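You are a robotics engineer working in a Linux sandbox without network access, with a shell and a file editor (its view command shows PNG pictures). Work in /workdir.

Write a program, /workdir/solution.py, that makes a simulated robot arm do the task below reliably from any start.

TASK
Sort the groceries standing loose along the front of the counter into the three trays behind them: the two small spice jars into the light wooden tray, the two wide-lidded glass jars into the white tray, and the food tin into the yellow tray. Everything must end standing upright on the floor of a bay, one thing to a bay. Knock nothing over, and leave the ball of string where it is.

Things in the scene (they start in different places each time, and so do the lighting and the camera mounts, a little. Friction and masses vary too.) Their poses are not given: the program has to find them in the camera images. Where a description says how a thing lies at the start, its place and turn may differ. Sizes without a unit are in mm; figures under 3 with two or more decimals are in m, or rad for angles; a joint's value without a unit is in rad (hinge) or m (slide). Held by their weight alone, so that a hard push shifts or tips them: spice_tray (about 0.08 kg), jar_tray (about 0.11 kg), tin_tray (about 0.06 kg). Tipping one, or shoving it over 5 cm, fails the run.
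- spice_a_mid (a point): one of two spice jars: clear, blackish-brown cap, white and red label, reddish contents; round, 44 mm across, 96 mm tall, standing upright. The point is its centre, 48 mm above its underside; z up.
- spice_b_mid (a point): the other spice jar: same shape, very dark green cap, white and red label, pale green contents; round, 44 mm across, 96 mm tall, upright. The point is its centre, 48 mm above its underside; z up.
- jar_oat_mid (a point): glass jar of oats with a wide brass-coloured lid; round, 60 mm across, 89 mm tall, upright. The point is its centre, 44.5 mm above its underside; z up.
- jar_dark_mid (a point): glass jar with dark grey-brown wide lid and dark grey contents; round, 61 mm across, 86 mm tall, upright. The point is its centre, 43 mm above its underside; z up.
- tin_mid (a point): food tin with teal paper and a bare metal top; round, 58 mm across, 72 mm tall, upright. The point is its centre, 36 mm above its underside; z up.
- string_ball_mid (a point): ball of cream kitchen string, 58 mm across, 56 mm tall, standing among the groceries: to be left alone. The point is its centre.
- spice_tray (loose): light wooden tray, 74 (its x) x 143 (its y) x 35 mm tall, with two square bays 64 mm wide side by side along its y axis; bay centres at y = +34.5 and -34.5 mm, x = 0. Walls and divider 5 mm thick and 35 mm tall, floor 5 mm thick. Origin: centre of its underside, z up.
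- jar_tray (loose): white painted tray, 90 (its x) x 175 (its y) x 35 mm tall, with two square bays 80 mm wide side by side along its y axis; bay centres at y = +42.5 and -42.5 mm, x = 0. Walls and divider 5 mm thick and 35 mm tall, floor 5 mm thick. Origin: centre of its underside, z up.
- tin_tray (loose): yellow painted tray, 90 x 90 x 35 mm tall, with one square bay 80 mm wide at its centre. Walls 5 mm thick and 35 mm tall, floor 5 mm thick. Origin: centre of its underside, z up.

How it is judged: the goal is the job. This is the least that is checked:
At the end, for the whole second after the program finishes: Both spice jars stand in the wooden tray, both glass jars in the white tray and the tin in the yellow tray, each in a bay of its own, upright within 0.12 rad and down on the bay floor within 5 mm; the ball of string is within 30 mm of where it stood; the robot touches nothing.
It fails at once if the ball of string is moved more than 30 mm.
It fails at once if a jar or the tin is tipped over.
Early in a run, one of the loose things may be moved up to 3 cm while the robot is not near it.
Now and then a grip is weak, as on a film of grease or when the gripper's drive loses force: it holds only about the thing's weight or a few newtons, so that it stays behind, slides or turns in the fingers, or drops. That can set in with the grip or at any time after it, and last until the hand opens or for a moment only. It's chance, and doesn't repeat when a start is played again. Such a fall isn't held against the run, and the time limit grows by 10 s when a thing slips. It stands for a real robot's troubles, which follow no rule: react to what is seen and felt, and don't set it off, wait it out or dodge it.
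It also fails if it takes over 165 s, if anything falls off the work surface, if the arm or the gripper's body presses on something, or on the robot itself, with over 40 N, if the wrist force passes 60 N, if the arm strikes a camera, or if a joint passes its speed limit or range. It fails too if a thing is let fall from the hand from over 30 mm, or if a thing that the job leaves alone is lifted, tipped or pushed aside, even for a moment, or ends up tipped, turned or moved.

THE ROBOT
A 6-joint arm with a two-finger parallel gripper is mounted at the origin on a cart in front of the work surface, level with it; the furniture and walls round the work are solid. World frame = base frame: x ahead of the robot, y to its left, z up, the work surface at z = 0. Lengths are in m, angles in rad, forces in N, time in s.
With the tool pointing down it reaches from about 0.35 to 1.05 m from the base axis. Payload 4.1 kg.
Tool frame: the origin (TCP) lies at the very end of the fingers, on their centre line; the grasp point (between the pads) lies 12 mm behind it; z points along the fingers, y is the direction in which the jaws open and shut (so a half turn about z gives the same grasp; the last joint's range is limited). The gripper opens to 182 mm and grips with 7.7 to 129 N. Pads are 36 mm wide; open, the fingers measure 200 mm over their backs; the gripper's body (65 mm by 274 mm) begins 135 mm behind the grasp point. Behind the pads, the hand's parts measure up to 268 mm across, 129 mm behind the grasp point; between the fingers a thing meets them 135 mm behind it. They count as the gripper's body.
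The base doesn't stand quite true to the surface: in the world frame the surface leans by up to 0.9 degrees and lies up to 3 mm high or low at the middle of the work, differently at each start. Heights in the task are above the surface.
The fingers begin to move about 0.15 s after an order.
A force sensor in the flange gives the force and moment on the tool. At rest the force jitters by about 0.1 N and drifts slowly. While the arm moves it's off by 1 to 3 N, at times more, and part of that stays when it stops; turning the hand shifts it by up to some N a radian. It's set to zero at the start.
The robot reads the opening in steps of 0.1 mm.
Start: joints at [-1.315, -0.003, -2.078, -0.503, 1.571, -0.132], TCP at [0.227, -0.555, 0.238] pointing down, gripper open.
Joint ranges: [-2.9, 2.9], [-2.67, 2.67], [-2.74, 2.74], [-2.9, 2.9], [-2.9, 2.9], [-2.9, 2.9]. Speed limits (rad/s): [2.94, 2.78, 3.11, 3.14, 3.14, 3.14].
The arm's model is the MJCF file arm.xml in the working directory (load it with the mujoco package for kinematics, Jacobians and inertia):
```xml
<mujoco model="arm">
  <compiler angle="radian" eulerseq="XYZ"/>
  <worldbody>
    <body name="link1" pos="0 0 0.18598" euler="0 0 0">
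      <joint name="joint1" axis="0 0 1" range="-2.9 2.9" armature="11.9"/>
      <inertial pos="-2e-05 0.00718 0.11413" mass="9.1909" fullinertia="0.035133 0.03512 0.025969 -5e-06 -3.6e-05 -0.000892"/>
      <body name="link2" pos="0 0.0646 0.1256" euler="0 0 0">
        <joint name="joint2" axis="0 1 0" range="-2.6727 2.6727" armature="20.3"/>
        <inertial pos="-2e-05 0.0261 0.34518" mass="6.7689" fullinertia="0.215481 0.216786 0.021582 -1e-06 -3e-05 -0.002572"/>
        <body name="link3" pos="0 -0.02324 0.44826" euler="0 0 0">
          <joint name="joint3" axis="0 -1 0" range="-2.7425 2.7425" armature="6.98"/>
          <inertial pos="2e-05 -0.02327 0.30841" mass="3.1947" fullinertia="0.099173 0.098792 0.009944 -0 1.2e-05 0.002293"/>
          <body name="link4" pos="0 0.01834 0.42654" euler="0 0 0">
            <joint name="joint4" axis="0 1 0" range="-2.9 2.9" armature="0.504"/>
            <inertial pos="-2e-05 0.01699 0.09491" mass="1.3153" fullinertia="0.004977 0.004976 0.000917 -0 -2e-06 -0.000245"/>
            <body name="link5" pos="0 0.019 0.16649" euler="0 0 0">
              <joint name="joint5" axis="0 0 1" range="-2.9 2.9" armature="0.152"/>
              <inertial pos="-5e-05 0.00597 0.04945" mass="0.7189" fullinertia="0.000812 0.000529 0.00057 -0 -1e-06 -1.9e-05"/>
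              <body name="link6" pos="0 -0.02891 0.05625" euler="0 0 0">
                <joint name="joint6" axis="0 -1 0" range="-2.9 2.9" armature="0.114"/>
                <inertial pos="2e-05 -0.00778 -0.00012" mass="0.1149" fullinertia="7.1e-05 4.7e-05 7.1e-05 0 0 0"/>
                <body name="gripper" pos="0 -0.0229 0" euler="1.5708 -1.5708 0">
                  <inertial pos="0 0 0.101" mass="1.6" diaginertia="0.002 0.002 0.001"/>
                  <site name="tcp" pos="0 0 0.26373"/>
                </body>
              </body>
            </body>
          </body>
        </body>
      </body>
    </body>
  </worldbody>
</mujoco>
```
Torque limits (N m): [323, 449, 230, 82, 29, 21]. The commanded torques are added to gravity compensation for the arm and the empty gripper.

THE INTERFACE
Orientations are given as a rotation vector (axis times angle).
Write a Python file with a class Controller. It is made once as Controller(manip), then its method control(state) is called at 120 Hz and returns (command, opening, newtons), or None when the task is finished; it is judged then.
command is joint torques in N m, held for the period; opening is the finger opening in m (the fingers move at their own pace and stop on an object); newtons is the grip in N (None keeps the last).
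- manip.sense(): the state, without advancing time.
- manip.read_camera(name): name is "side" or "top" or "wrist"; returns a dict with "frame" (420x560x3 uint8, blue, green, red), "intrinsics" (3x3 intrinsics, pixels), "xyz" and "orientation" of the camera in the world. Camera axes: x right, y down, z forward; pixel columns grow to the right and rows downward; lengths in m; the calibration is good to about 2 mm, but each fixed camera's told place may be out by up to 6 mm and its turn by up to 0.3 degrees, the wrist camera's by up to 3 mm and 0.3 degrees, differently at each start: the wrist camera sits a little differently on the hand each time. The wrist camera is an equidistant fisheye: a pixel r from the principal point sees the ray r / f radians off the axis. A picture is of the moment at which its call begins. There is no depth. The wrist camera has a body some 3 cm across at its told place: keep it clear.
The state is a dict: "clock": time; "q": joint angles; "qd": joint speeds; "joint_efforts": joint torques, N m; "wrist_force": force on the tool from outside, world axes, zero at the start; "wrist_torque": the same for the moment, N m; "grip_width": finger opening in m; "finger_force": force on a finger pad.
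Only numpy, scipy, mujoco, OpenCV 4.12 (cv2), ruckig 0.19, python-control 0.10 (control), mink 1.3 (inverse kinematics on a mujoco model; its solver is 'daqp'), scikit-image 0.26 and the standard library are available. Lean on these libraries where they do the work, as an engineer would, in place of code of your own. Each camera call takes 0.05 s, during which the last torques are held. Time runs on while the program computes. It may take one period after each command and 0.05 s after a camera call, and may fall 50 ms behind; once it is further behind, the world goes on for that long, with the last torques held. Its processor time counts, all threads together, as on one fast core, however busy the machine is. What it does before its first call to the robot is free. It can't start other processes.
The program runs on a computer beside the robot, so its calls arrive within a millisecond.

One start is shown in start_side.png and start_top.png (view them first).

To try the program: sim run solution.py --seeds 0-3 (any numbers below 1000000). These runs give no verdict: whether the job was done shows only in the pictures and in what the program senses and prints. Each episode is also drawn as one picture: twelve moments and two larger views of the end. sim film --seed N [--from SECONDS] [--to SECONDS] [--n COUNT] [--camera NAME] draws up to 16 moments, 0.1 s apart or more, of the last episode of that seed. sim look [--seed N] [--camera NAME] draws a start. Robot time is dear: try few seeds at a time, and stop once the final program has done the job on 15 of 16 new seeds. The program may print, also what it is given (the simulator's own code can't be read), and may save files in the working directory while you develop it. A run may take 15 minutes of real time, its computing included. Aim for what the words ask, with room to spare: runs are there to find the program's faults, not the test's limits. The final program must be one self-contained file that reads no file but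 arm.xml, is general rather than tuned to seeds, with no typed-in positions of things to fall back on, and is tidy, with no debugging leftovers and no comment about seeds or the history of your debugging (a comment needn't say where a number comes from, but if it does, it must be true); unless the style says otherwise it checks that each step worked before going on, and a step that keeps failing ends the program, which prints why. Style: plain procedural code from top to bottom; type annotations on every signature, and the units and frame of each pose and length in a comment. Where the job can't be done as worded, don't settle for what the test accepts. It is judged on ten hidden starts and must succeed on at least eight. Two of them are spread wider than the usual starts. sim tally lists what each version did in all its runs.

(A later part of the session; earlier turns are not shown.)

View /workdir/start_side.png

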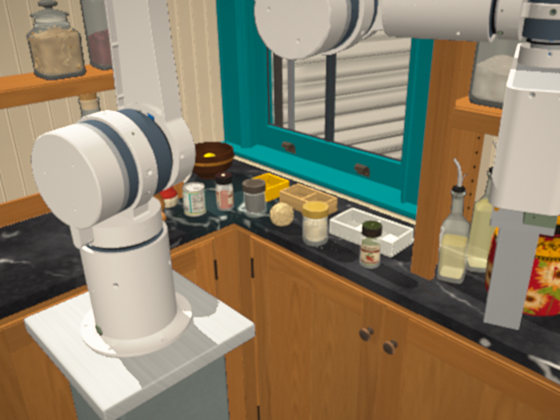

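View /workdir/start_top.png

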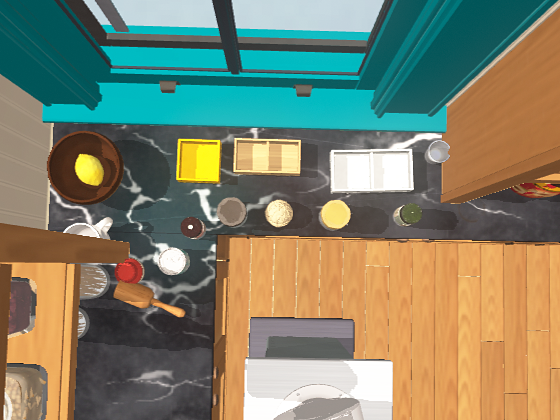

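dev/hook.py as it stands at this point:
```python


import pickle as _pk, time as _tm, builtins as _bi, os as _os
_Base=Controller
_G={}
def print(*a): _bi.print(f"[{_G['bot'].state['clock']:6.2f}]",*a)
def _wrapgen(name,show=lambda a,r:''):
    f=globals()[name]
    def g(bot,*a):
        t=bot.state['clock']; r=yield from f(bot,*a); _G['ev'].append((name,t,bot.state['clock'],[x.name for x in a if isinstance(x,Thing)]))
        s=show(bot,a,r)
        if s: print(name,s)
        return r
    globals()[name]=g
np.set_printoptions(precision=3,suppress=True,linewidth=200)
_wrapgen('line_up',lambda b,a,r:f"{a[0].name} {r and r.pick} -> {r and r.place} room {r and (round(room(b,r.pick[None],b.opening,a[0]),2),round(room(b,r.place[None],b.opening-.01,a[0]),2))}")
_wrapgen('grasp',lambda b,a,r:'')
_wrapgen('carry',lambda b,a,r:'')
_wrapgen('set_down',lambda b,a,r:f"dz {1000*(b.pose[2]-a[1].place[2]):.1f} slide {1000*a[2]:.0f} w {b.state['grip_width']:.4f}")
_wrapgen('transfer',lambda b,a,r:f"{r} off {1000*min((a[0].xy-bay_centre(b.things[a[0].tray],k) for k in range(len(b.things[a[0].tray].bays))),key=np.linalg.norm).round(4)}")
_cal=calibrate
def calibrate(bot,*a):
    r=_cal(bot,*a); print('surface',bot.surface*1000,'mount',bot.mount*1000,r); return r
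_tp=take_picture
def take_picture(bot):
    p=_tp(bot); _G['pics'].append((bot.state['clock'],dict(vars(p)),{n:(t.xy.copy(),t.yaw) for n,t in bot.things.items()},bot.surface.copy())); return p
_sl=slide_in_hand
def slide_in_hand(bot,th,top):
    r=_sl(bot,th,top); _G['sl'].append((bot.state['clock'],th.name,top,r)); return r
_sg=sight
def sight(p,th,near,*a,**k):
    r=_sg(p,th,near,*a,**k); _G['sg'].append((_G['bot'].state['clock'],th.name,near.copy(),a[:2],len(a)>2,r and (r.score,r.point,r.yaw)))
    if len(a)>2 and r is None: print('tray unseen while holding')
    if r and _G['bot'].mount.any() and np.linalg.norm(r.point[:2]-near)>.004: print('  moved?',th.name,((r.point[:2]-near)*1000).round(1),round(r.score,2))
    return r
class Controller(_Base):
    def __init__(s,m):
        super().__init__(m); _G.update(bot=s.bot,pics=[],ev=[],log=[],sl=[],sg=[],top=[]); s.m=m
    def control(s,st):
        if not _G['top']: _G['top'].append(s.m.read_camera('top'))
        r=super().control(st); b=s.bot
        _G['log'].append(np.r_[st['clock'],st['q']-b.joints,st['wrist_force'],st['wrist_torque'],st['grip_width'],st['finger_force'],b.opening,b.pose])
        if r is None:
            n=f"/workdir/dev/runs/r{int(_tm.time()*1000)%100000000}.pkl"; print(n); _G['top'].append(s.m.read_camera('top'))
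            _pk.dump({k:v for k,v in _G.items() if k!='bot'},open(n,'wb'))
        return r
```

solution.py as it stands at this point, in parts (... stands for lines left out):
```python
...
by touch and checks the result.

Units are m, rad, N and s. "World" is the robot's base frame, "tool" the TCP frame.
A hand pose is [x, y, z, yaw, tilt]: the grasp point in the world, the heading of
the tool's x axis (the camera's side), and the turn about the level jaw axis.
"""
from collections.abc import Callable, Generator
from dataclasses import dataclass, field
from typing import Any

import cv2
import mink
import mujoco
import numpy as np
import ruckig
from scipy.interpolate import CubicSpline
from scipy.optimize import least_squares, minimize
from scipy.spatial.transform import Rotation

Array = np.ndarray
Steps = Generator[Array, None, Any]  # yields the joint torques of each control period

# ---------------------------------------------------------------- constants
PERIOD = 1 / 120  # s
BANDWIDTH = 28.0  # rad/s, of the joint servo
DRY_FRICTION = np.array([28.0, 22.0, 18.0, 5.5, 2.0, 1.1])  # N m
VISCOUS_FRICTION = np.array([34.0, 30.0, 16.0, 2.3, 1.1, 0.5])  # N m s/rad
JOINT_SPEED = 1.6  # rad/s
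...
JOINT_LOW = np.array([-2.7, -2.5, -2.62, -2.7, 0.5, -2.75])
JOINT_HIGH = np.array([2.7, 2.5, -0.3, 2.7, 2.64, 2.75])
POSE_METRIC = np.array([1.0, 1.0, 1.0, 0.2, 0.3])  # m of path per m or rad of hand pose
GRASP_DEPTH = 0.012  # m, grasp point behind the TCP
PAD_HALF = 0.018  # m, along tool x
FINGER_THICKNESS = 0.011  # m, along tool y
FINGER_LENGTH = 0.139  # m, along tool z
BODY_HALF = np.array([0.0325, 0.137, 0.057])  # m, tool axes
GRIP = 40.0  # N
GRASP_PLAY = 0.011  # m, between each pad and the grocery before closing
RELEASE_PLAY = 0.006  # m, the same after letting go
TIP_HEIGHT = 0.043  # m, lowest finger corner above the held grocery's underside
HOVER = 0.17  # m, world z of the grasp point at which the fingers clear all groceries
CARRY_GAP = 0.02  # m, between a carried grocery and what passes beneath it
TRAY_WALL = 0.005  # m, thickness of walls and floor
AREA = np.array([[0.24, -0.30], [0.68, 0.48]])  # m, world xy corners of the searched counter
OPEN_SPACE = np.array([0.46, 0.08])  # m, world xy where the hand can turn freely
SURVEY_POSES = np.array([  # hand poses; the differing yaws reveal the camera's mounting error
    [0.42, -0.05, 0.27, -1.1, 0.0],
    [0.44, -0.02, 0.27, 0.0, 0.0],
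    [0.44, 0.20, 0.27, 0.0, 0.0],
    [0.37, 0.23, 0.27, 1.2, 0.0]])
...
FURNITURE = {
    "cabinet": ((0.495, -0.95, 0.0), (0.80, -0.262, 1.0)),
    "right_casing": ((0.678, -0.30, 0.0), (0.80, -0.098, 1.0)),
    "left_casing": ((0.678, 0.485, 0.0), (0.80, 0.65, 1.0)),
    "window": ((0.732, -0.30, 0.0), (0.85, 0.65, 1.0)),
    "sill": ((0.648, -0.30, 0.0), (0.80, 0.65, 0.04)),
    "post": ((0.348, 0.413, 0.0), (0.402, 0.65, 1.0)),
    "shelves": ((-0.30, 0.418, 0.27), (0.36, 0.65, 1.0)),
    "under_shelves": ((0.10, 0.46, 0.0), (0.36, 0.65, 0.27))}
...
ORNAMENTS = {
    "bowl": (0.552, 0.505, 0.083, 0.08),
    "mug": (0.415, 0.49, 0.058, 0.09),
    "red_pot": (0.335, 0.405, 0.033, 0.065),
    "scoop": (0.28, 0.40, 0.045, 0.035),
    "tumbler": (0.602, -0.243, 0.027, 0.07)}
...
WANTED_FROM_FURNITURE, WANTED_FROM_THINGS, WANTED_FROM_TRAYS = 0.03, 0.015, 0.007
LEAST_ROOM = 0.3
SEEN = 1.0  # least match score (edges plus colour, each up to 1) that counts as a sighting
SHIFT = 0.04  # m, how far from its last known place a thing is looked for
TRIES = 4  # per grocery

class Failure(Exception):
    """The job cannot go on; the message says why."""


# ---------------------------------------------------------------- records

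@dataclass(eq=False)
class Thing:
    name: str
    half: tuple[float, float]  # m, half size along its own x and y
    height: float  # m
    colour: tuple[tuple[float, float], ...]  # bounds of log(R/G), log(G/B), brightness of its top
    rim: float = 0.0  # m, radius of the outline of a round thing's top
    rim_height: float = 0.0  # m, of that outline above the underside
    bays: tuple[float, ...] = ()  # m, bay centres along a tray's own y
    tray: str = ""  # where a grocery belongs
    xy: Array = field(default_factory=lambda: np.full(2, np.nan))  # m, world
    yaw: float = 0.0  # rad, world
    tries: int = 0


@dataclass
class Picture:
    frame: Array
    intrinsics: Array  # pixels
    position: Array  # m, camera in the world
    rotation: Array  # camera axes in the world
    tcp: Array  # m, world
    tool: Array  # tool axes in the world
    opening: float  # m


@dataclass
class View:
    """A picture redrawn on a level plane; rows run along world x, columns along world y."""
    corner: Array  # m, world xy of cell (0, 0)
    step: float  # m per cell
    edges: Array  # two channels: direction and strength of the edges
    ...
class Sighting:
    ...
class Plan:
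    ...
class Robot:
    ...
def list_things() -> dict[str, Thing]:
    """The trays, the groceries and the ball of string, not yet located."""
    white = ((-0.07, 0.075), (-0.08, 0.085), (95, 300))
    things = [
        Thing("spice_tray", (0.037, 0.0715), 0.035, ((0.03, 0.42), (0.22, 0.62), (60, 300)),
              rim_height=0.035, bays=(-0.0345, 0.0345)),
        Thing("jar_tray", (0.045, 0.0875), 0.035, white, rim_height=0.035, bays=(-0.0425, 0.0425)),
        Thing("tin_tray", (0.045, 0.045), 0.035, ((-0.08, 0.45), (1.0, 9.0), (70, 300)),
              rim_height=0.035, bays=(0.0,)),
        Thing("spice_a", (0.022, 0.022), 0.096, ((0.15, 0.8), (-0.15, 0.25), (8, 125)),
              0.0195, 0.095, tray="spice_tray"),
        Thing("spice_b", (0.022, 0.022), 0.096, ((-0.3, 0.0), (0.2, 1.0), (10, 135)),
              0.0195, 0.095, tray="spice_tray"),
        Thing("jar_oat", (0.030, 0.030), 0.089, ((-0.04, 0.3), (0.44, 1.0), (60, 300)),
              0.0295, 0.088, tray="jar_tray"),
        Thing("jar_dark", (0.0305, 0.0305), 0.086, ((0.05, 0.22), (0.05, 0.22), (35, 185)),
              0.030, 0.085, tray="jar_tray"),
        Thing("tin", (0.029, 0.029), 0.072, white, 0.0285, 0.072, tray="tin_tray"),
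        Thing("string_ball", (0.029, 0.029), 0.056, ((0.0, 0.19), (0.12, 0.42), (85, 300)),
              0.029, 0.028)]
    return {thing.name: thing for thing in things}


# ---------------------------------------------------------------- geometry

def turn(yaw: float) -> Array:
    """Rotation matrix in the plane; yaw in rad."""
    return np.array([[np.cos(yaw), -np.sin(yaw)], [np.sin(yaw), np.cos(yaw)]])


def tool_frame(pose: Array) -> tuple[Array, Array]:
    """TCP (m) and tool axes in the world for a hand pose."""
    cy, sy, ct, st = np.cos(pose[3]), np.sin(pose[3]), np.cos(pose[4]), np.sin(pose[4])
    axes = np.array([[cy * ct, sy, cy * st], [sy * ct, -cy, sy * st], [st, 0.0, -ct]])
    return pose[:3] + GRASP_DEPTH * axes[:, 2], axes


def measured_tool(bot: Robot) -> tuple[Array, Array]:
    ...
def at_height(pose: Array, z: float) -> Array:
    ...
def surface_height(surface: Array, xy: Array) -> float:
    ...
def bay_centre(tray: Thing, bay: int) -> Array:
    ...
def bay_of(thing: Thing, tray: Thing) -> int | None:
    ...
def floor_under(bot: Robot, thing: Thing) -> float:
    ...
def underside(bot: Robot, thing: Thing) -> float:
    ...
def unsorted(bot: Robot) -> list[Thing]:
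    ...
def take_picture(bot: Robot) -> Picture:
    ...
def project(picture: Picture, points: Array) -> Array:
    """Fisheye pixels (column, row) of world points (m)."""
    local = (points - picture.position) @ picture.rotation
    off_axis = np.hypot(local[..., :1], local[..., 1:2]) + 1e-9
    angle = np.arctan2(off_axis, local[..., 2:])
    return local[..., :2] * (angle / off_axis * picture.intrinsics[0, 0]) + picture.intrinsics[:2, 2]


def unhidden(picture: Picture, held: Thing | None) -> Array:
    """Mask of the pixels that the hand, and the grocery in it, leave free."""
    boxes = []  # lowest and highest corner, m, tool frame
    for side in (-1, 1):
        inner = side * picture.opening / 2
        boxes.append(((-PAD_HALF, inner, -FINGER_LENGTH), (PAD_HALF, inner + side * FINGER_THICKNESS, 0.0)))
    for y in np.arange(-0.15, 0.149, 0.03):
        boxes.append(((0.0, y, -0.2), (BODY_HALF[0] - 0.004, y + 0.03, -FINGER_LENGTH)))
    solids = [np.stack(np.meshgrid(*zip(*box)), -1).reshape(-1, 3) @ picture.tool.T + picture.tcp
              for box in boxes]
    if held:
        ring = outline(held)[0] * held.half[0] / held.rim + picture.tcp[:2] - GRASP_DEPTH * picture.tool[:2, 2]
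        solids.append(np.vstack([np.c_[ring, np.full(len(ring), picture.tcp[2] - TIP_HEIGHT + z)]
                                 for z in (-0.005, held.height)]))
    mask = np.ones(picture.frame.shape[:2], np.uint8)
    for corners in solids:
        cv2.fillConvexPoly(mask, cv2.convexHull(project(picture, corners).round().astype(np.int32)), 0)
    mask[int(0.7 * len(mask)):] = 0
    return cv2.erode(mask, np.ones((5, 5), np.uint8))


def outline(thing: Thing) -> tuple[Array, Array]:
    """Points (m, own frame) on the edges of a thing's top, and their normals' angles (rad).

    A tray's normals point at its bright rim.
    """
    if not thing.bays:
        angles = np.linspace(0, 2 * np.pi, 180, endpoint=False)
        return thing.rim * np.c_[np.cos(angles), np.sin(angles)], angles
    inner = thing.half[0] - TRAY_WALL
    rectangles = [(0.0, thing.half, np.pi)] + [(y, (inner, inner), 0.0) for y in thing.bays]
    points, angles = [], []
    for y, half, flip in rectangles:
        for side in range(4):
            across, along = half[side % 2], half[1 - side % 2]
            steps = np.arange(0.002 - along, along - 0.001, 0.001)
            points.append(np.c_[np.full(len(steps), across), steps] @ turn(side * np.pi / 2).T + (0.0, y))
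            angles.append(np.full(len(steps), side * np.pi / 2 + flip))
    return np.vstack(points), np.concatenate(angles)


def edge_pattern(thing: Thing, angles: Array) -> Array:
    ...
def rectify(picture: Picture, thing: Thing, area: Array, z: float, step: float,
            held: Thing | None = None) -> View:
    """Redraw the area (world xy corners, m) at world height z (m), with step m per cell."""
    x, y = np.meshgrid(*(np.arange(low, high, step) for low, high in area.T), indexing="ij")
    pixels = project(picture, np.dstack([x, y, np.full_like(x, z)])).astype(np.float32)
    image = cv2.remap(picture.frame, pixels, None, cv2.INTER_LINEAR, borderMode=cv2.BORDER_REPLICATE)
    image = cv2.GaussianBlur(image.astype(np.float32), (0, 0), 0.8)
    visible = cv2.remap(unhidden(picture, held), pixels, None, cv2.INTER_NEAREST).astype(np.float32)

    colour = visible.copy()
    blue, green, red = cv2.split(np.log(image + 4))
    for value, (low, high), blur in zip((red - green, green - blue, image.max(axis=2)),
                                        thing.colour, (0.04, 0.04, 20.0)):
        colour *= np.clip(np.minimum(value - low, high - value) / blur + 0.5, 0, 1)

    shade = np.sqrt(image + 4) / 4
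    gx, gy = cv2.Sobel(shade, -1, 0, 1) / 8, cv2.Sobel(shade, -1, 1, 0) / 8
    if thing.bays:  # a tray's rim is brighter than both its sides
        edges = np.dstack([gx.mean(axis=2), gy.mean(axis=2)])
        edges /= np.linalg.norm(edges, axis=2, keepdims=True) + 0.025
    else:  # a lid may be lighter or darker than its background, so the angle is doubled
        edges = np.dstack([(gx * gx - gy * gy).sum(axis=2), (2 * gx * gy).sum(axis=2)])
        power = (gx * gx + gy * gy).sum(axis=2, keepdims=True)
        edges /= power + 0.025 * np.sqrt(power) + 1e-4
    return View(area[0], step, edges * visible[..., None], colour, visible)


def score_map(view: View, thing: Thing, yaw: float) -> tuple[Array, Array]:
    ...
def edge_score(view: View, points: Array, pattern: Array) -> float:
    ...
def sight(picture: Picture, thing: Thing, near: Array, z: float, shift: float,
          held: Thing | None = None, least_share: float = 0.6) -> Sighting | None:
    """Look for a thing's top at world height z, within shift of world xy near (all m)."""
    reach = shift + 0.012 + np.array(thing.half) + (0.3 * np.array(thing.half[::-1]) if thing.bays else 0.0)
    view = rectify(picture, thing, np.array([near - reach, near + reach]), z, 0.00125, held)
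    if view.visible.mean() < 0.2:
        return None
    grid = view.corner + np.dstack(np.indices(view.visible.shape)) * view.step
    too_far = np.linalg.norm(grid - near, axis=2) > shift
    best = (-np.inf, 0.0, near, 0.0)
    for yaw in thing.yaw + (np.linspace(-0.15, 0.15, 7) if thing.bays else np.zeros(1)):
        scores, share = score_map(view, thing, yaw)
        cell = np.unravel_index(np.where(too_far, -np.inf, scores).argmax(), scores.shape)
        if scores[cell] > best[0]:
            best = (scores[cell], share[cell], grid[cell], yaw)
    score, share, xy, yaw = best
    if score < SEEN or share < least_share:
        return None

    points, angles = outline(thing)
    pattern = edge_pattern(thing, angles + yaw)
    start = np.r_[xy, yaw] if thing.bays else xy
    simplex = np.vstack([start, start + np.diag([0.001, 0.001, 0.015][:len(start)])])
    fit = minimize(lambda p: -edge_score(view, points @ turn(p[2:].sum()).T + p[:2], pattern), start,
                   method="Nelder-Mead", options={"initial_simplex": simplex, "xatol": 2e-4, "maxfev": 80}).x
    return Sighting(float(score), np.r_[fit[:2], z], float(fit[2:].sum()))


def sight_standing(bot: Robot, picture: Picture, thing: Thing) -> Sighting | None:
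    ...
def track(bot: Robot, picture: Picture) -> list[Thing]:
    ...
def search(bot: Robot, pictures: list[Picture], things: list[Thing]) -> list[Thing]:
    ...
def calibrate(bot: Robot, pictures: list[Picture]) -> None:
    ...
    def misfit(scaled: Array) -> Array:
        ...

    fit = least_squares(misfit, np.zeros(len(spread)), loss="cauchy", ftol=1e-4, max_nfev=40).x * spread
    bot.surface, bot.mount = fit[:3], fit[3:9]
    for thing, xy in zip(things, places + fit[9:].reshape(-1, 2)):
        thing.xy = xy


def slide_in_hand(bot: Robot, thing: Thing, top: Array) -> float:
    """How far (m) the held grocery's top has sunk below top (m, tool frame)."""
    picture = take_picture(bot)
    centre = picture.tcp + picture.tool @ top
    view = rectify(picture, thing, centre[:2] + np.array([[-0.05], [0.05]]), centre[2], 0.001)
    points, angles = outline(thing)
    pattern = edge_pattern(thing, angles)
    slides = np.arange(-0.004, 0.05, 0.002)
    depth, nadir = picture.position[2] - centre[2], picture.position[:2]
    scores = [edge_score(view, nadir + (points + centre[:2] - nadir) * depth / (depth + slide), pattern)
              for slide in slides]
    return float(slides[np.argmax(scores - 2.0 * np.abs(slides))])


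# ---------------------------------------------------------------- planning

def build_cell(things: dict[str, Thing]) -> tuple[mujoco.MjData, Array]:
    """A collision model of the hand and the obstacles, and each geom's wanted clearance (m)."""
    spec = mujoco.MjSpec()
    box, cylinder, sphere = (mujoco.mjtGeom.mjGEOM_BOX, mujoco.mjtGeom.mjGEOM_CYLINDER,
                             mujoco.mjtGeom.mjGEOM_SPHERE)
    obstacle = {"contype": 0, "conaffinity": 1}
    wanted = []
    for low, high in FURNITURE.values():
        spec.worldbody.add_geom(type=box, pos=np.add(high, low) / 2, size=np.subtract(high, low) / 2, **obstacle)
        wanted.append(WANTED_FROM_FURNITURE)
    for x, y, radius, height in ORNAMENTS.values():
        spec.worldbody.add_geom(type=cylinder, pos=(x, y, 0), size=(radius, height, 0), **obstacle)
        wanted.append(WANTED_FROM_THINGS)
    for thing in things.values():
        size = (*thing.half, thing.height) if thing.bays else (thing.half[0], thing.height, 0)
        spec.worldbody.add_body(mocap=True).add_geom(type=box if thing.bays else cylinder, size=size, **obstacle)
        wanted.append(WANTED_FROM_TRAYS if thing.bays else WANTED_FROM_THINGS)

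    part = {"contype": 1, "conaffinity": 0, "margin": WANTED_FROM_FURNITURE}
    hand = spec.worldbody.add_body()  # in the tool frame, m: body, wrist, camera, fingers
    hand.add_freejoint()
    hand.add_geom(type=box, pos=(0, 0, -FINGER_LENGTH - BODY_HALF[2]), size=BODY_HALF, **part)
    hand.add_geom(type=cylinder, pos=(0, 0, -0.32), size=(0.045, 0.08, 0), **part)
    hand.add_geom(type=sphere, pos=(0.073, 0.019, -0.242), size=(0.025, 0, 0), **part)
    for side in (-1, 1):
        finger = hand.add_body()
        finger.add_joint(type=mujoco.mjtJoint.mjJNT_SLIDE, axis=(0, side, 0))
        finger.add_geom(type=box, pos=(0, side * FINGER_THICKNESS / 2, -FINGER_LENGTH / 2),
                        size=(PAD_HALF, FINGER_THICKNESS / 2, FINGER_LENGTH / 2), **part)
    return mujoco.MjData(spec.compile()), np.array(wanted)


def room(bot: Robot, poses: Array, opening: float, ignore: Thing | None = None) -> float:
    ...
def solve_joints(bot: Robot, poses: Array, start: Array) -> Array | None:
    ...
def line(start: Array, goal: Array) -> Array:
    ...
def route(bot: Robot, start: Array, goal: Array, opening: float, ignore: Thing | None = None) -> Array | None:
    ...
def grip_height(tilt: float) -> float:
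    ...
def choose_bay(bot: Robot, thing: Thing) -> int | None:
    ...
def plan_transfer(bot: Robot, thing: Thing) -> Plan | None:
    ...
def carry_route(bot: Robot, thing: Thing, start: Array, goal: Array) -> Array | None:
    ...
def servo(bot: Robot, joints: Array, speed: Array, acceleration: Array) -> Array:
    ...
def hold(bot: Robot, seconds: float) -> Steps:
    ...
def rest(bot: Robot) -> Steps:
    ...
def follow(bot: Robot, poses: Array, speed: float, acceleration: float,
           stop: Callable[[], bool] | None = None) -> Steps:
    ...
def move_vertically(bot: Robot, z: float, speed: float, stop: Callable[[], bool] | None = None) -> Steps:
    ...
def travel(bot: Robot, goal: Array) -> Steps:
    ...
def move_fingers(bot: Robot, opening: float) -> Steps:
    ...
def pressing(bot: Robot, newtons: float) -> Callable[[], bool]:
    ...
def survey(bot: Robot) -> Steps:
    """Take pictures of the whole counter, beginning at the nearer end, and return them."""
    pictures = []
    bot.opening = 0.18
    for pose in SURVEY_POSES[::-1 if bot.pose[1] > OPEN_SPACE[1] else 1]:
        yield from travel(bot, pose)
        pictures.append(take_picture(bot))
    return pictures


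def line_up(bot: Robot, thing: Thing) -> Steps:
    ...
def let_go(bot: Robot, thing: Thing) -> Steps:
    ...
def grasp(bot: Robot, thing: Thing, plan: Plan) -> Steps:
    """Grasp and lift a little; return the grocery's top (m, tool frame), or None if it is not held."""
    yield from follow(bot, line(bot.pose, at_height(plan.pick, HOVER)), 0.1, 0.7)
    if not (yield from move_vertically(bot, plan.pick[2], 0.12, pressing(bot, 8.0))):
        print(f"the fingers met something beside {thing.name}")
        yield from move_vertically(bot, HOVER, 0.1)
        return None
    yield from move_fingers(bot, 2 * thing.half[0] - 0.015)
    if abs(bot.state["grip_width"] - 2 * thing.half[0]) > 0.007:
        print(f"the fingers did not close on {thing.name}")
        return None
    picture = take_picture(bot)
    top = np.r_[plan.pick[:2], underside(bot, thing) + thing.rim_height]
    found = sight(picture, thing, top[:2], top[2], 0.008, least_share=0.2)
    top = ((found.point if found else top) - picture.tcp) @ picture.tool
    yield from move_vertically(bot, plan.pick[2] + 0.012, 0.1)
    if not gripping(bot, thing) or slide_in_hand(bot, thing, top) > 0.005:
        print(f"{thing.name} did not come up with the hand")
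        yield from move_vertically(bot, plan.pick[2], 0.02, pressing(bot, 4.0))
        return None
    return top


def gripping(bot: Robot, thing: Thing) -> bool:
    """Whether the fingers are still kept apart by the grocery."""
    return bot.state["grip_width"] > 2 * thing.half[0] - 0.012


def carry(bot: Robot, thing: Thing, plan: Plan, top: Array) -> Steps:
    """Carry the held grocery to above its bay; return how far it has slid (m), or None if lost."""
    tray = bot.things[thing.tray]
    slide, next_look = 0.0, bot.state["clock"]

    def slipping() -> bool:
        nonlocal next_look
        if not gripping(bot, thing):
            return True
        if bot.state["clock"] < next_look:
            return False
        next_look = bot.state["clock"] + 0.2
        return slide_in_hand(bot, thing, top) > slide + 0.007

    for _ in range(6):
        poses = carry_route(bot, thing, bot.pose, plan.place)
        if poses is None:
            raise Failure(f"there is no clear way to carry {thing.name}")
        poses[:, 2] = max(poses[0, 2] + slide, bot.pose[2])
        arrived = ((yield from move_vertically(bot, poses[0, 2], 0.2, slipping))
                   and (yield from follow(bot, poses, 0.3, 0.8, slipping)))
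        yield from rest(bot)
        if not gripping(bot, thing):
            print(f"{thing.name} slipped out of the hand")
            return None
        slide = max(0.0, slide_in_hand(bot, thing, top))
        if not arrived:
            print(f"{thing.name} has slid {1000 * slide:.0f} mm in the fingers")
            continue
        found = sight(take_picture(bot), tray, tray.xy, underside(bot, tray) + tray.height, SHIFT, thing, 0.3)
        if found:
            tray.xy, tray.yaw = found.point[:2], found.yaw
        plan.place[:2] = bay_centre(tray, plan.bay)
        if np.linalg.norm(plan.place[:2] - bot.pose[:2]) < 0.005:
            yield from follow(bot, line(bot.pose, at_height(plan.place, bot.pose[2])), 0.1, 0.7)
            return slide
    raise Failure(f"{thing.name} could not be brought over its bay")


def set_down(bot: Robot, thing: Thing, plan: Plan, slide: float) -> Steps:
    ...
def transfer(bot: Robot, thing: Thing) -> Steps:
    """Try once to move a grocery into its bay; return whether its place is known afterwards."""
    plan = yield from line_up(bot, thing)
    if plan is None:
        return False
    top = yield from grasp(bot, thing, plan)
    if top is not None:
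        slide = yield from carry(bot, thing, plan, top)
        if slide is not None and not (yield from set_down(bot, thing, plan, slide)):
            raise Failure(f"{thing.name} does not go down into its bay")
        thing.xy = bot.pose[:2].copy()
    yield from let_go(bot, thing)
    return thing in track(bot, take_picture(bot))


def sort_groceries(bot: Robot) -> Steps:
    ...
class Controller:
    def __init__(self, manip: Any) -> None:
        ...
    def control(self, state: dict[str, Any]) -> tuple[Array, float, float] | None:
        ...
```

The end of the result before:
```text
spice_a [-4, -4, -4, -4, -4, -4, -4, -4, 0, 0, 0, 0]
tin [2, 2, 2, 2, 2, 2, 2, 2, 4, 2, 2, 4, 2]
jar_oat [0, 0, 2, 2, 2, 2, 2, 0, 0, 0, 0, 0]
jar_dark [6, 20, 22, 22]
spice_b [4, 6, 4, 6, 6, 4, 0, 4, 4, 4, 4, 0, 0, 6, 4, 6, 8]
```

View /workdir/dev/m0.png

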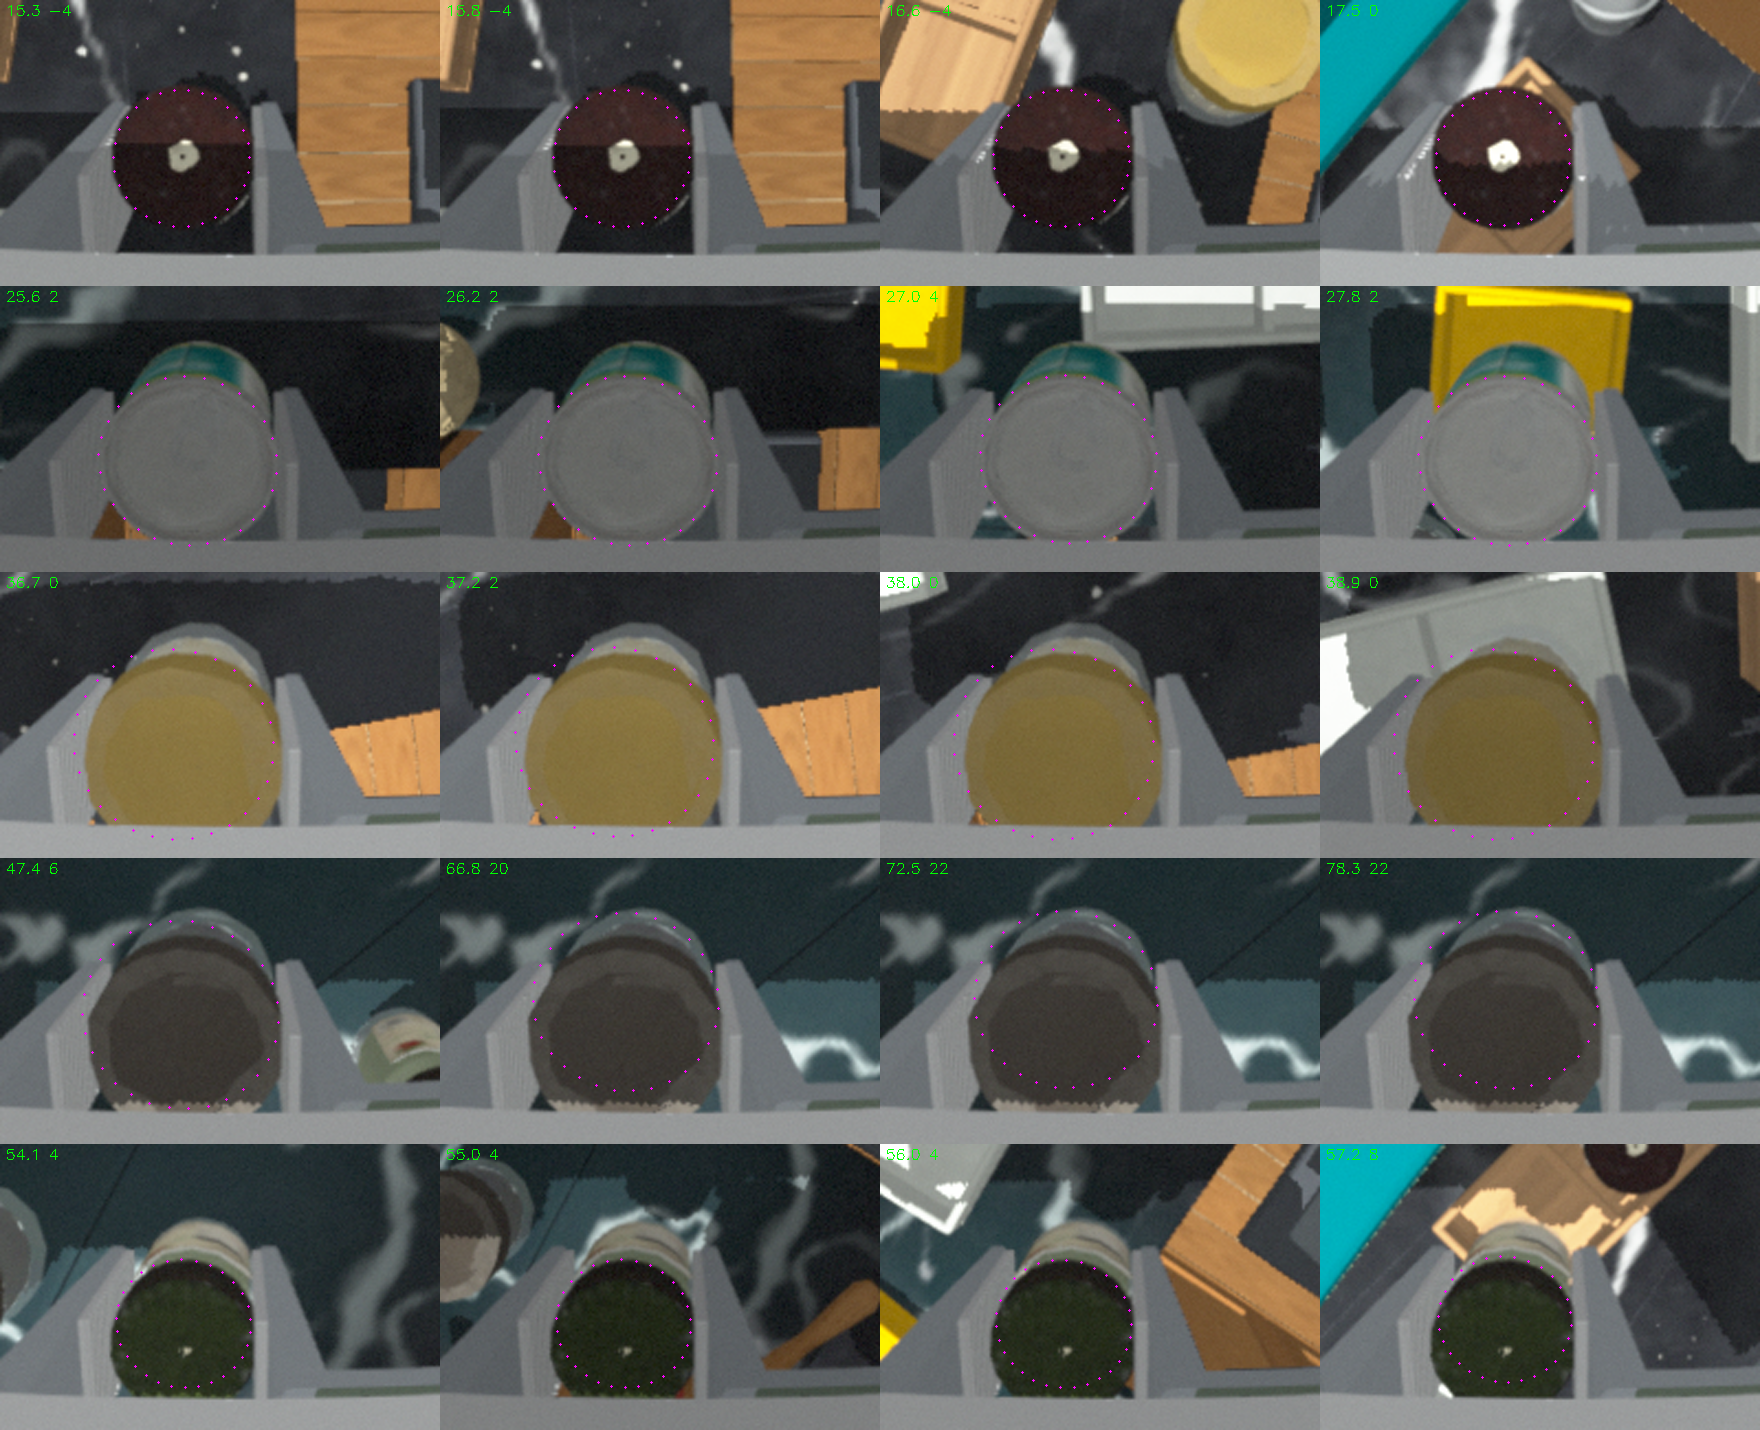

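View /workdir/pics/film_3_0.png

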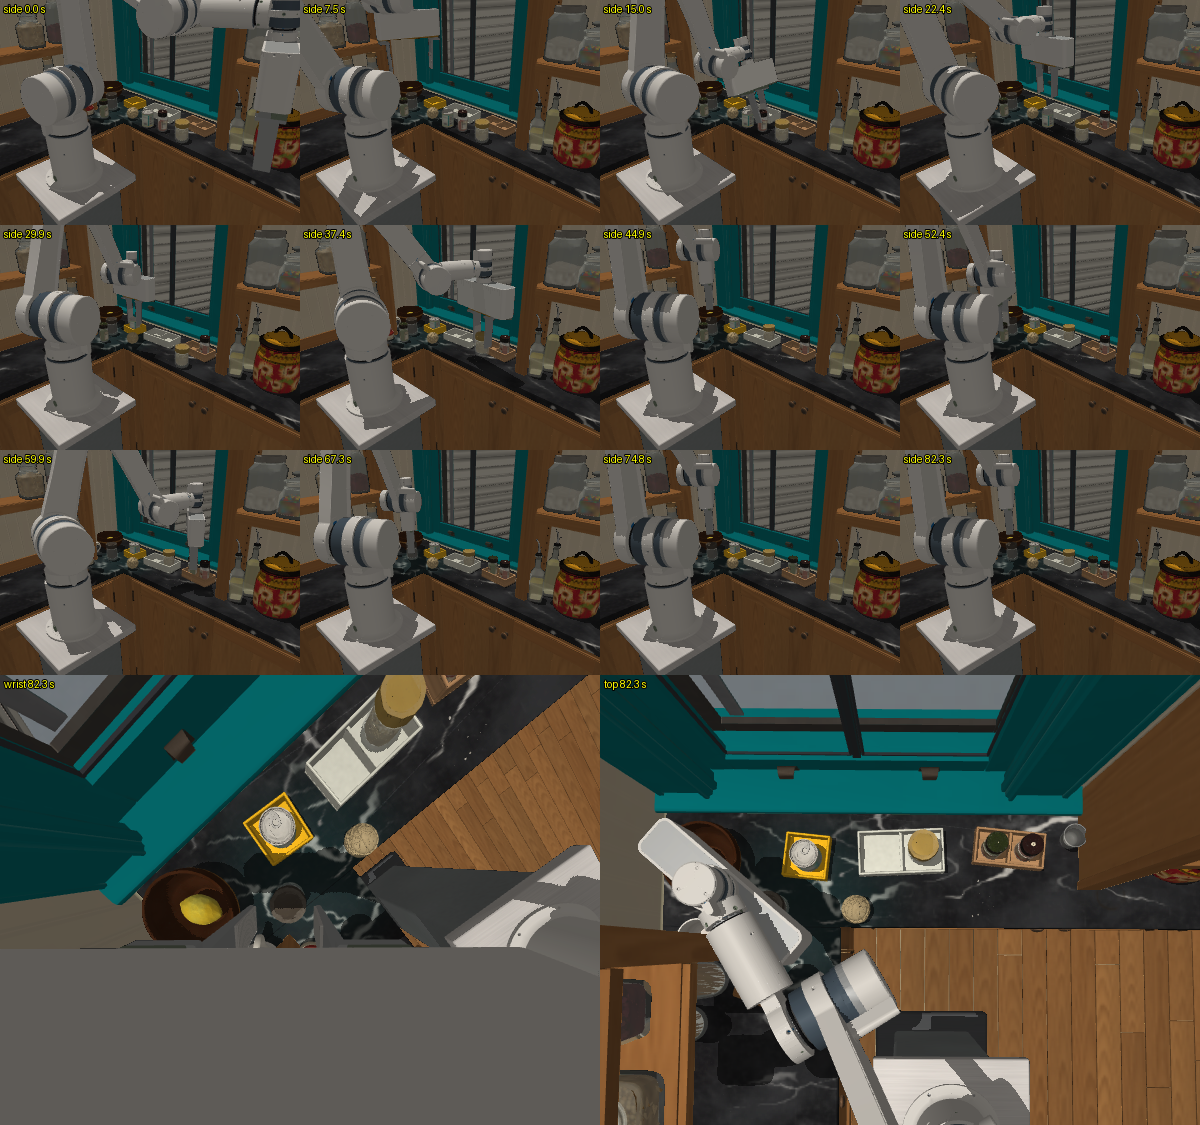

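```bash
cd /workdir; python - <<'E'
s=open('solution.py').read()
s=s.replace('''    hand.add_geom(type=box, pos=(0, 0, -FINGER_LENGTH - BODY_HALF[2]), size=BODY_HALF, **part)
''','''    hand.add_geom(type=mesh, meshname="body", pos=(0, 0, -FINGER_LENGTH - BODY_HALF[2]), **part)
''')
s=s.replace('''        finger.add_geom(type=box, pos=(0, side * FINGER_THICKNESS / 2, -FINGER_LENGTH / 2),
                        size=(PAD_HALF, FINGER_THICKNESS / 2, FINGER_LENGTH / 2), **part)
''','''        finger.add_geom(type=mesh, meshname="finger", pos=(0, side * finger_half[1], -finger_half[2]), **part)
''')
s=s.replace('''    box, cylinder, sphere = (mujoco.mjtGeom.mjGEOM_BOX, mujoco.mjtGeom.mjGEOM_CYLINDER,
                             mujoco.mjtGeom.mjGEOM_SPHERE)
''','''    box, cylinder = mujoco.mjtGeom.mjGEOM_BOX, mujoco.mjtGeom.mjGEOM_CYLINDER
    sphere, mesh = mujoco.mjtGeom.mjGEOM_SPHERE, mujoco.mjtGeom.mjGEOM_MESH
''')
s=s.replace('''    part = {"contype"''','''    # Meshes rather than boxes, because MuJoCo's box-box test does not give true distances.
    finger_half = np.array([PAD_HALF, FINGER_THICKNESS / 2, FINGER_LENGTH / 2])
    spec.add_mesh(name="body", uservert=corners(-BODY_HALF, BODY_HALF).ravel())
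    spec.add_mesh(name="finger", uservert=corners(-finger_half, finger_half).ravel())
    part = {"contype"''')
s=s.replace('''def tool_frame(''','''def corners(low: ArrayLike, high: ArrayLike) -> Array:
    """The eight corners (m) of the box between two opposite corners (m), in their frame."""
    return np.array(list(product(*zip(low, high))))


def tool_frame(''')
s=s.replace("from typing import Any\n","from itertools import product\nfrom typing import Any\n").replace("import ruckig\n","import ruckig\nfrom numpy.typing import ArrayLike\n")
a=s.index('def unhidden'); b=s.index('def outline')
s=s[:a]+'''def unhidden(picture: Picture, z: float, held: Thing | None) -> Array:
    """Mask of the pixels in which the hand and the grocery in it leave world height z (m) in sight."""
    boxes = [corners((0.0, y, -0.2), (BODY_HALF[0] - 0.004, y + 0.03, -FINGER_LENGTH))  # m, tool frame
             for y in np.arange(-0.15, 0.149, 0.03)]
    if z < picture.tcp[2]:
        boxes += [corners((-PAD_HALF, side * picture.opening / 2, -FINGER_LENGTH),
                          (PAD_HALF, side * (picture.opening / 2 + FINGER_THICKNESS), 0.0)) for side in (-1, 1)]
    solids = [box @ picture.tool.T + picture.tcp for box in boxes]
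    if held:
        ring = outline(held)[0] * held.half[0] / held.rim + picture.tcp[:2] - GRASP_DEPTH * picture.tool[:2, 2]
        solids.append(np.vstack([np.c_[ring, np.full(len(ring), picture.tcp[2] - TIP_HEIGHT + height)]
                                 for height in (-0.005, held.height)]))
    mask = np.ones(picture.frame.shape[:2], np.uint8)
    for solid in solids:
        cv2.fillConvexPoly(mask, cv2.convexHull(project(picture, solid).round().astype(np.int32)), 0)
    mask[int(0.7 * len(mask)):] = 0  # the rest of the gripper's body
    return cv2.erode(mask, np.ones((5, 5), np.uint8))


'''+s[b:]
s=s.replace("unhidden(picture, held)","unhidden(picture, z, held)")
open('solution.py','w').write(s)
E
cat > dev/col.py <<'E'
import sys,pickle; sys.path.insert(0,'.')
from solution import *
G=pickle.load(open('dev/runs/r22071051.pkl','rb'))
bot=Controller(None).bot
for n,(xy,yaw) in G['pics'][5][2].items(): bot.things[n].xy,bot.things[n].yaw=xy,yaw
def shell(lo,hi):
    g=np.stack(np.meshgrid(*[np.linspace(a,b,max(2,int(abs(b-a)/.004))) for a,b in zip(lo,hi)]),-1).reshape(-1,3)
    return g[(np.isclose(g,lo)|np.isclose(g,hi)).any(1)]
H=np.vstack([shell(-BODY_HALF,BODY_HALF)-(0,0,.139+.057)]+[shell((-.018,s*.04,-.139),(.018,s*.051,0)) for s in (1,-1)])
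u=np.random.default_rng(0).normal(size=(500,3));H=np.vstack([H,u/np.linalg.norm(u,axis=1)[:,None]*.025+(.073,.019,-.242),[(.045*np.cos(a),.045*np.sin(a),z) for a in np.arange(0,6.3,.1) for z in np.linspace(-.4,-.24,20)]])
rng=np.random.default_rng(0);bad=[]
for i in range(1200):
    p=np.array([rng.uniform(.3,.63),rng.uniform(-.2,.4),rng.uniform(.055,.17),rng.choice(np.radians(np.arange(-140,141,10))),rng.choice([0,.17,-.35])])
    r=room(bot,p[None],.08);c=bot.cell;m=c.model;t,R=tool_frame(p);X=H@R.T+t;e=1
    for a in range(len(bot.wanted)):
        l=(X-c.geom_xpos[a])@c.geom_xmat[a].reshape(3,3)
        q=abs(l)-m.geom_size[a] if m.geom_type[a]==6 else np.c_[np.hypot(l[:,0],l[:,1]),abs(l[:,2])]-m.geom_size[a,:2]
        e=min(e,np.linalg.norm(np.maximum(q,0),axis=1).min()/bot.wanted[a])
    if abs(max(e,0)-max(r,0))>.1: bad.append((r,e))
print(len(bad),np.array(bad)[:20])
# in-hand replay + rim radii
import solution as S
for name in dict.fromkeys(s[1] for s in G['sl']):
    th=bot.things[name]; L=[s for s in G['sl'] if s[1]==name]; k=[i for i,x in enumerate(G['pics']) if x[0]==L[0][0]][0]-1
    p=Picture(**G['pics'][k][1]); bot.surface=G['pics'][k][3]; z=underside(bot,th)+th.rim_height; c=(p.tcp-GRASP_DEPTH*p.tool[:,2])[:2]
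    r0=th.rim; o=[]
    for th.rim in r0+np.arange(-.002,.0021,.0005):
        f=sight(p,th,c,z,.008,least_share=.2); o.append(f and round(f.score,2))
    th.rim=r0; f=sight(p,th,c,z,.008,least_share=.2); top=(f.point-p.tcp)@p.tool; print(name,o,top.round(4)); o=[]
    for t,*_ in L:
        S.take_picture=lambda b:Picture(**[x for x in G['pics'] if x[0]==t][-1][1]); o.append(round(1000*slide_in_hand(bot,th,top)))
    print(o)
E
python dev/col.py
```

```text
0 []
spice_a [1.13, 1.18, 1.42, 1.53, 1.62, 1.66, 1.67, 1.72, 1.71] [ 0.0117  0.0014 -0.0444]
[-4, -4, -4, -4, -4, -4, -4, -4, -4, -2, -2, -2]
tin [1.34, 1.36, 1.38, 1.34, 1.34, 1.34, 1.31, 1.27, 1.29] [-0.002   0.0076 -0.0289]
[0, 0, 0, 0, 0, 0, 0, 0, 0, 0, 0, 0, 0]
jar_oat [1.82, 1.83, 1.83, 1.84, 1.82, 1.81, 1.79, 1.72, 1.69] [ 0.0039  0.0014 -0.0449]
[0, 0, 0, 0, 0, 0, 0, 0, 0, 0, 0, 0]
jar_dark [1.5, 1.5, 1.5, 1.49, 1.47, 1.46, 1.42, 1.39, 1.38] [ 0.001   0.0022 -0.0419]
[0, 0, 2, 2]
spice_b [1.78, 1.82, 1.93, 2.0, 2.02, 2.06, 2.07, 2.05, 2.02] [ 0.0057  0.0019 -0.0519]
[4, 4, 4, 4, 4, 4, 4, 2, 4, 4, 4, 2, 2, 2, 2, 4, 4]
```

```bash
cd /workdir; python - <<'E'
s=open('solution.py').read()
def rep(a,b):
    global s
    assert a in s,a
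    s=s.replace(a,b)
rep("0.0195, 0.095","0.0203, 0.095")
rep("dataclass, field","dataclass, field, replace")
a=s.index('def slide_in_hand'); b=s.index('# ---------------------------------------------------------------- planning')
s=s[:a]+'''def note_grip(bot: Robot, thing: Thing) -> Grip:
    """Record how the top of the grocery that has just been grasped looks."""
    picture = take_picture(bot)
    top = np.r_[bot.pose[:2], underside(bot, thing) + thing.rim_height]
    view = rectify(picture, thing, top[:2] + np.array([[-0.05], [0.05]]), top[2], 0.001)
    grid = view.corner + np.dstack(np.indices(view.visible.shape)) * view.step
    lid = np.linalg.norm(grid - top[:2], axis=2) < thing.rim + 0.003
    return Grip(thing, picture, top, grid[lid], view.edges[lid])


def slide_in_hand(grip: Grip, picture: Picture) -> float:
    """How far (m) the grocery has sunk in the fingers since it was grasped."""
    as_grasped = replace(grip.picture, frame=picture.frame)
    view = rectify(as_grasped, grip.thing, grip.top[:2] + np.array([[-0.05], [0.05]]), grip.top[2], 0.001)
    nadir, depth = as_grasped.position[:2], as_grasped.position[2] - grip.top[2]
    slides = np.arange(0.0, 0.055, 0.002)
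    scores = [edge_score(view, nadir + (grip.points - nadir) * depth / (depth + slide), grip.pattern)
              for slide in slides]
    return float(slides[np.argmax(scores)])


def track_tray(bot: Robot, tray: Thing, pictures: list[Picture], held: Thing) -> bool:
    """Update a tray's place from the picture in which the loaded hand hides least of it."""
    z = underside(bot, tray) + tray.height
    rim = outline(tray)[0][::8] @ turn(tray.yaw).T + tray.xy

    def merit(picture: Picture) -> float:
        pixels = project(picture, np.c_[rim, np.full(len(rim), z)])[None].astype(np.float32)
        share = cv2.remap(unhidden(picture, z, held), pixels, None, cv2.INTER_NEAREST).mean()
        return share - 2.0 * np.linalg.norm(picture.position[:2] - tray.xy)

    for picture in sorted(pictures, key=merit, reverse=True)[:3]:
        found = sight(picture, tray, tray.xy, z, SHIFT, held)
        if found:
            tray.xy, tray.yaw = found.point[:2], found.yaw
            return True
    return False


'''+s[b:]
rep('''@dataclass
class Plan:''','''@dataclass
class Grip:
    """A grocery's top as the wrist camera saw it when the fingers had closed."""
    thing: Thing
    picture: Picture
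    top: Array  # m, world, centre of the top at that moment
    points: Array  # m, world xy of points on the top
    pattern: Array  # the edges seen at those points


@dataclass
class Plan:''')
rep('''          held: Thing | None = None, least_share: float = 0.6) -> Sighting | None:''','''          held: Thing | None = None) -> Sighting | None:''')
rep("share < least_share","share < 0.6")
a=s.index('    picture = take_picture(bot)\n    top = np.r_[plan.pick'); b=s.index('def gripping')
s=s[:a]+'''    grip = note_grip(bot, thing)
    yield from move_vertically(bot, plan.pick[2] + 0.012, 0.1)
    if not gripping(bot, thing) or slide_in_hand(grip, take_picture(bot)) > 0.005:
        print(f"{thing.name} did not come up with the hand")
        yield from move_vertically(bot, plan.pick[2], 0.02, pressing(bot, 4.0))
        return None
    return grip


'''+s[b:]
rep("return the grocery's top (m, tool frame), or None if it is not held","return the grip, or None if the grocery is not held")
rep("thing: Thing, plan: Plan, top: Array) -> Steps:","thing: Thing, plan: Plan, grip: Grip) -> Steps:")
rep('''    slide, next_look = 0.0, bot.state["clock"]
''','''    slide, next_look, pictures = 0.0, bot.state["clock"], []
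''')
rep('''        return slide_in_hand(bot, thing, top) > slide + 0.007''','''        pictures.append(take_picture(bot))
        return slide_in_hand(grip, pictures[-1]) > slide + 0.007''')
rep('''        slide = max(0.0, slide_in_hand(bot, thing, top))''','''        pictures.append(take_picture(bot))
        slide = slide_in_hand(grip, pictures[-1])''')
rep('''        found = sight(take_picture(bot), tray, tray.xy, underside(bot, tray) + tray.height, SHIFT, thing, 0.3)
        if found:
            tray.xy, tray.yaw = found.point[:2], found.yaw
''','''        track_tray(bot, tray, pictures, thing)
''')
rep('''    top = yield from grasp(bot, thing, plan)
    if top is not None:
        slide = yield from carry(bot, thing, plan, top)''','''    grip = yield from grasp(bot, thing, plan)
    if grip:
        slide = yield from carry(bot, thing, plan, grip)''')
open('solution.py','w').write(s)
s=open('dev/hook.py').read()
rep('''def slide_in_hand(bot,th,top):
    r=_sl(bot,th,top); _G['sl'].append((bot.state['clock'],th.name,top,r)); return r''','''def slide_in_hand(g,p):
    r=_sl(g,p); _G['grip']=g; _G['sl'].append((_G['bot'].state['clock'],g.thing.name,g.top,r)); return r
_wrapgen('carry',lambda b,a,r:str([round(x[3]*1000) for x in _G['sl'] if x[2] is a[2].top]))''')
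rep("if k!='bot'","if k not in ('bot','grip')")
rep("_G['bot'].mount.any() and","_G['bot'].mount.any() and th.name!='string_ball' and")
open('dev/hook.py','w').write(s)
E
cat > dev/hook2.py <<'E'
def let_go(bot,thing):
    yield from move_fingers(bot, 2 * (thing.half[0] + 0.002))
    z=bot.pose[2];o=[]
    for dz in (0,.006,.012,.02,.03,.04):
        yield from move_vertically(bot,z+dz,.1); o.append(round(1000*_sl(_G['grip'],take_picture(bot))))
    print('slide test 0 6 12 20 30 40 ->',o)
    yield from move_fingers(bot, 2 * (thing.half[0] + RELEASE_PLAY))
    yield from move_vertically(bot, max(HOVER, bot.pose[2]), 0.2)
    yield from rest(bot)
E
cat solution.py dev/hook.py dev/hook2.py > dev/logged.py; sim run dev/logged.py --seeds 1-2
```

```text
seed 1: ran (9.6 s, 1.82 s of it while the program computed)
  peaks (forces smoothed over 0.04 s; joint_speed as a share of its limit): {'wrist_N': 1.69, 'joint_speed': 0.51}
  printed:
    [  6.38] stopped: cannot find spice_b
    [  6.38] /workdir/dev/runs/r22185588.pkl
seed 2: stopped at 77.84 s: the program stopped with an error, or used up its computing time (77.84 s, 5.36 s of it while the program computed)
  peaks (forces smoothed over 0.04 s; joint_speed as a share of its limit): {'wrist_N': 4.79, 'joint_speed': 0.51}
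  printed:
    Traceback (most recent call last):
      File "/workdir/dev/logged.py", line 997, in control
        _pk.dump({k:v for k,v in _G.items() if k not in ('bot','grip')},open(n,'wb'))
        ~~~~~~~~^^^^^^^^^^^^^^^^^^^^^^^^^^^^^^^^^^^^^^^^^^^^^^^^^^^^^^^^^^^^^^^^^^^^^
    OSError: [Errno 27] File too large
    [  6.38] surface [-1.817  1.199  8.577] mount [-1.034 -0.935 -0.991  1.133 -1.118 -1.219] None
    [ 10.93] line_up jar_oat [0.454 0.089 0.053 0.    0.   ] -> [0.587 0.063 0.058 0.    0.   ] room (1.0, 1.0)
    [ 16.18] carry [0, 0, 0, 0, 0, 0, 0, 0, 0, 0, 0]
    [ 17.60] set_down dz 0.0 slide 0 w 0.0574
    [ 20.08] slide test 0 6 12 20 30 40 -> [0, 8, 14, 22, 32, 42]
    [ 21.48] transfer True off [1.  1.3]
    [ 23.47] line_up spice_b [ 0.442  0.364  0.058 -0.698 -0.17 ] -> [ 0.577  0.338  0.063 -0.349 -0.17 ] room (1.0, 1.0)
    [ 28.66] carry [0, 0, 0, 0, 0, 0, 0, 0, 0, 0, 0]
    [ 30.08] set_down dz 0.0 slide 0 w 0.0424
    [ 32.55] slide test 0 6 12 20 30 40 -> [0, 6, 12, 20, 30, 40]
    [ 33.92]   moved? jar_tray [ 2.9 20.6] 1.18
    [ 33.92]   moved? jar_oat [-2.8 -5.8] 1.69
    [ 33.92] transfer True off [ 0.6 -0.1]
    [ 35.81] line_up jar_dark [ 0.345  0.285  0.058 -1.222  0.17 ] -> [0.597 0.167 0.062 0.    0.17 ] room (0.89, 1.0)
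    [ 41.50]   moved? jar_tray [ -2.5 -20.5] 1.38
    [ 42.25] carry [2, 2, 2, 2, 2, 2, 2, 0, 0, 2, 2, 0, 0, 0, 0, 0, 0, 0, 0]
    [ 44.10] set_down dz 1.3 slide 0 w 0.0573
    [ 46.60] slide test 0 6 12 20 30 40 -> [0, 4, 12, 18, 30, 40]
    [ 47.97]   moved? jar_oat [2.1 6. ] 1.95
    [ 47.97] transfer True off [0.5 1.7]
    [ 50.20] line_up tin [0.456 0.281 0.06  1.745 0.35 ] -> [ 0.59  -0.143  0.062 -0.698  0.35 ] room (1.0, 0.7)
    [ 57.15] carry [0, 0, 0, 0, 0, 0, 0, 0, 0, 0, 0, 0, 0, 0, 0, 0, 0, 0, 0, 0]
    [ 59.20] set_down dz -0.3 slide 0 w 0.0568
    [ 61.66] slide test 0 6 12 20 30 40 -> [0, 4, 8, 16, 26, 40]
    [ 63.03] transfer True off [1.3 0.3]
    [ 65.30] line_up spice_a [ 0.489 -0.14   0.051  1.222  0.   ] -> [0.572 0.269 0.06  0.873 0.   ] room (1.0, 1.0)
    [ 71.77] carry [0, 0, 0, 0, 0, 0, 0, 0, 0, 0, 0, 0, 0, 0, 0, 0, 0]
    [ 73.71] set_down dz 0.8 slide 0 w 0.0427
    [ 76.17] slide test 0 6 12 20 30 40 -> [0, 8, 14, 22, 32, 42]
    [ 77.56] transfer True off [0.6 2.3]
    [ 77.56] all groceries are in their bays
    [ 77.56] /workdir/dev/runs/r22342199.pkl
seed 1 drawn, picture: /workdir/pics/film_5_1.png
seed 2 drawn, picture: /workdir/pics/film_5_2.png
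2 run
```

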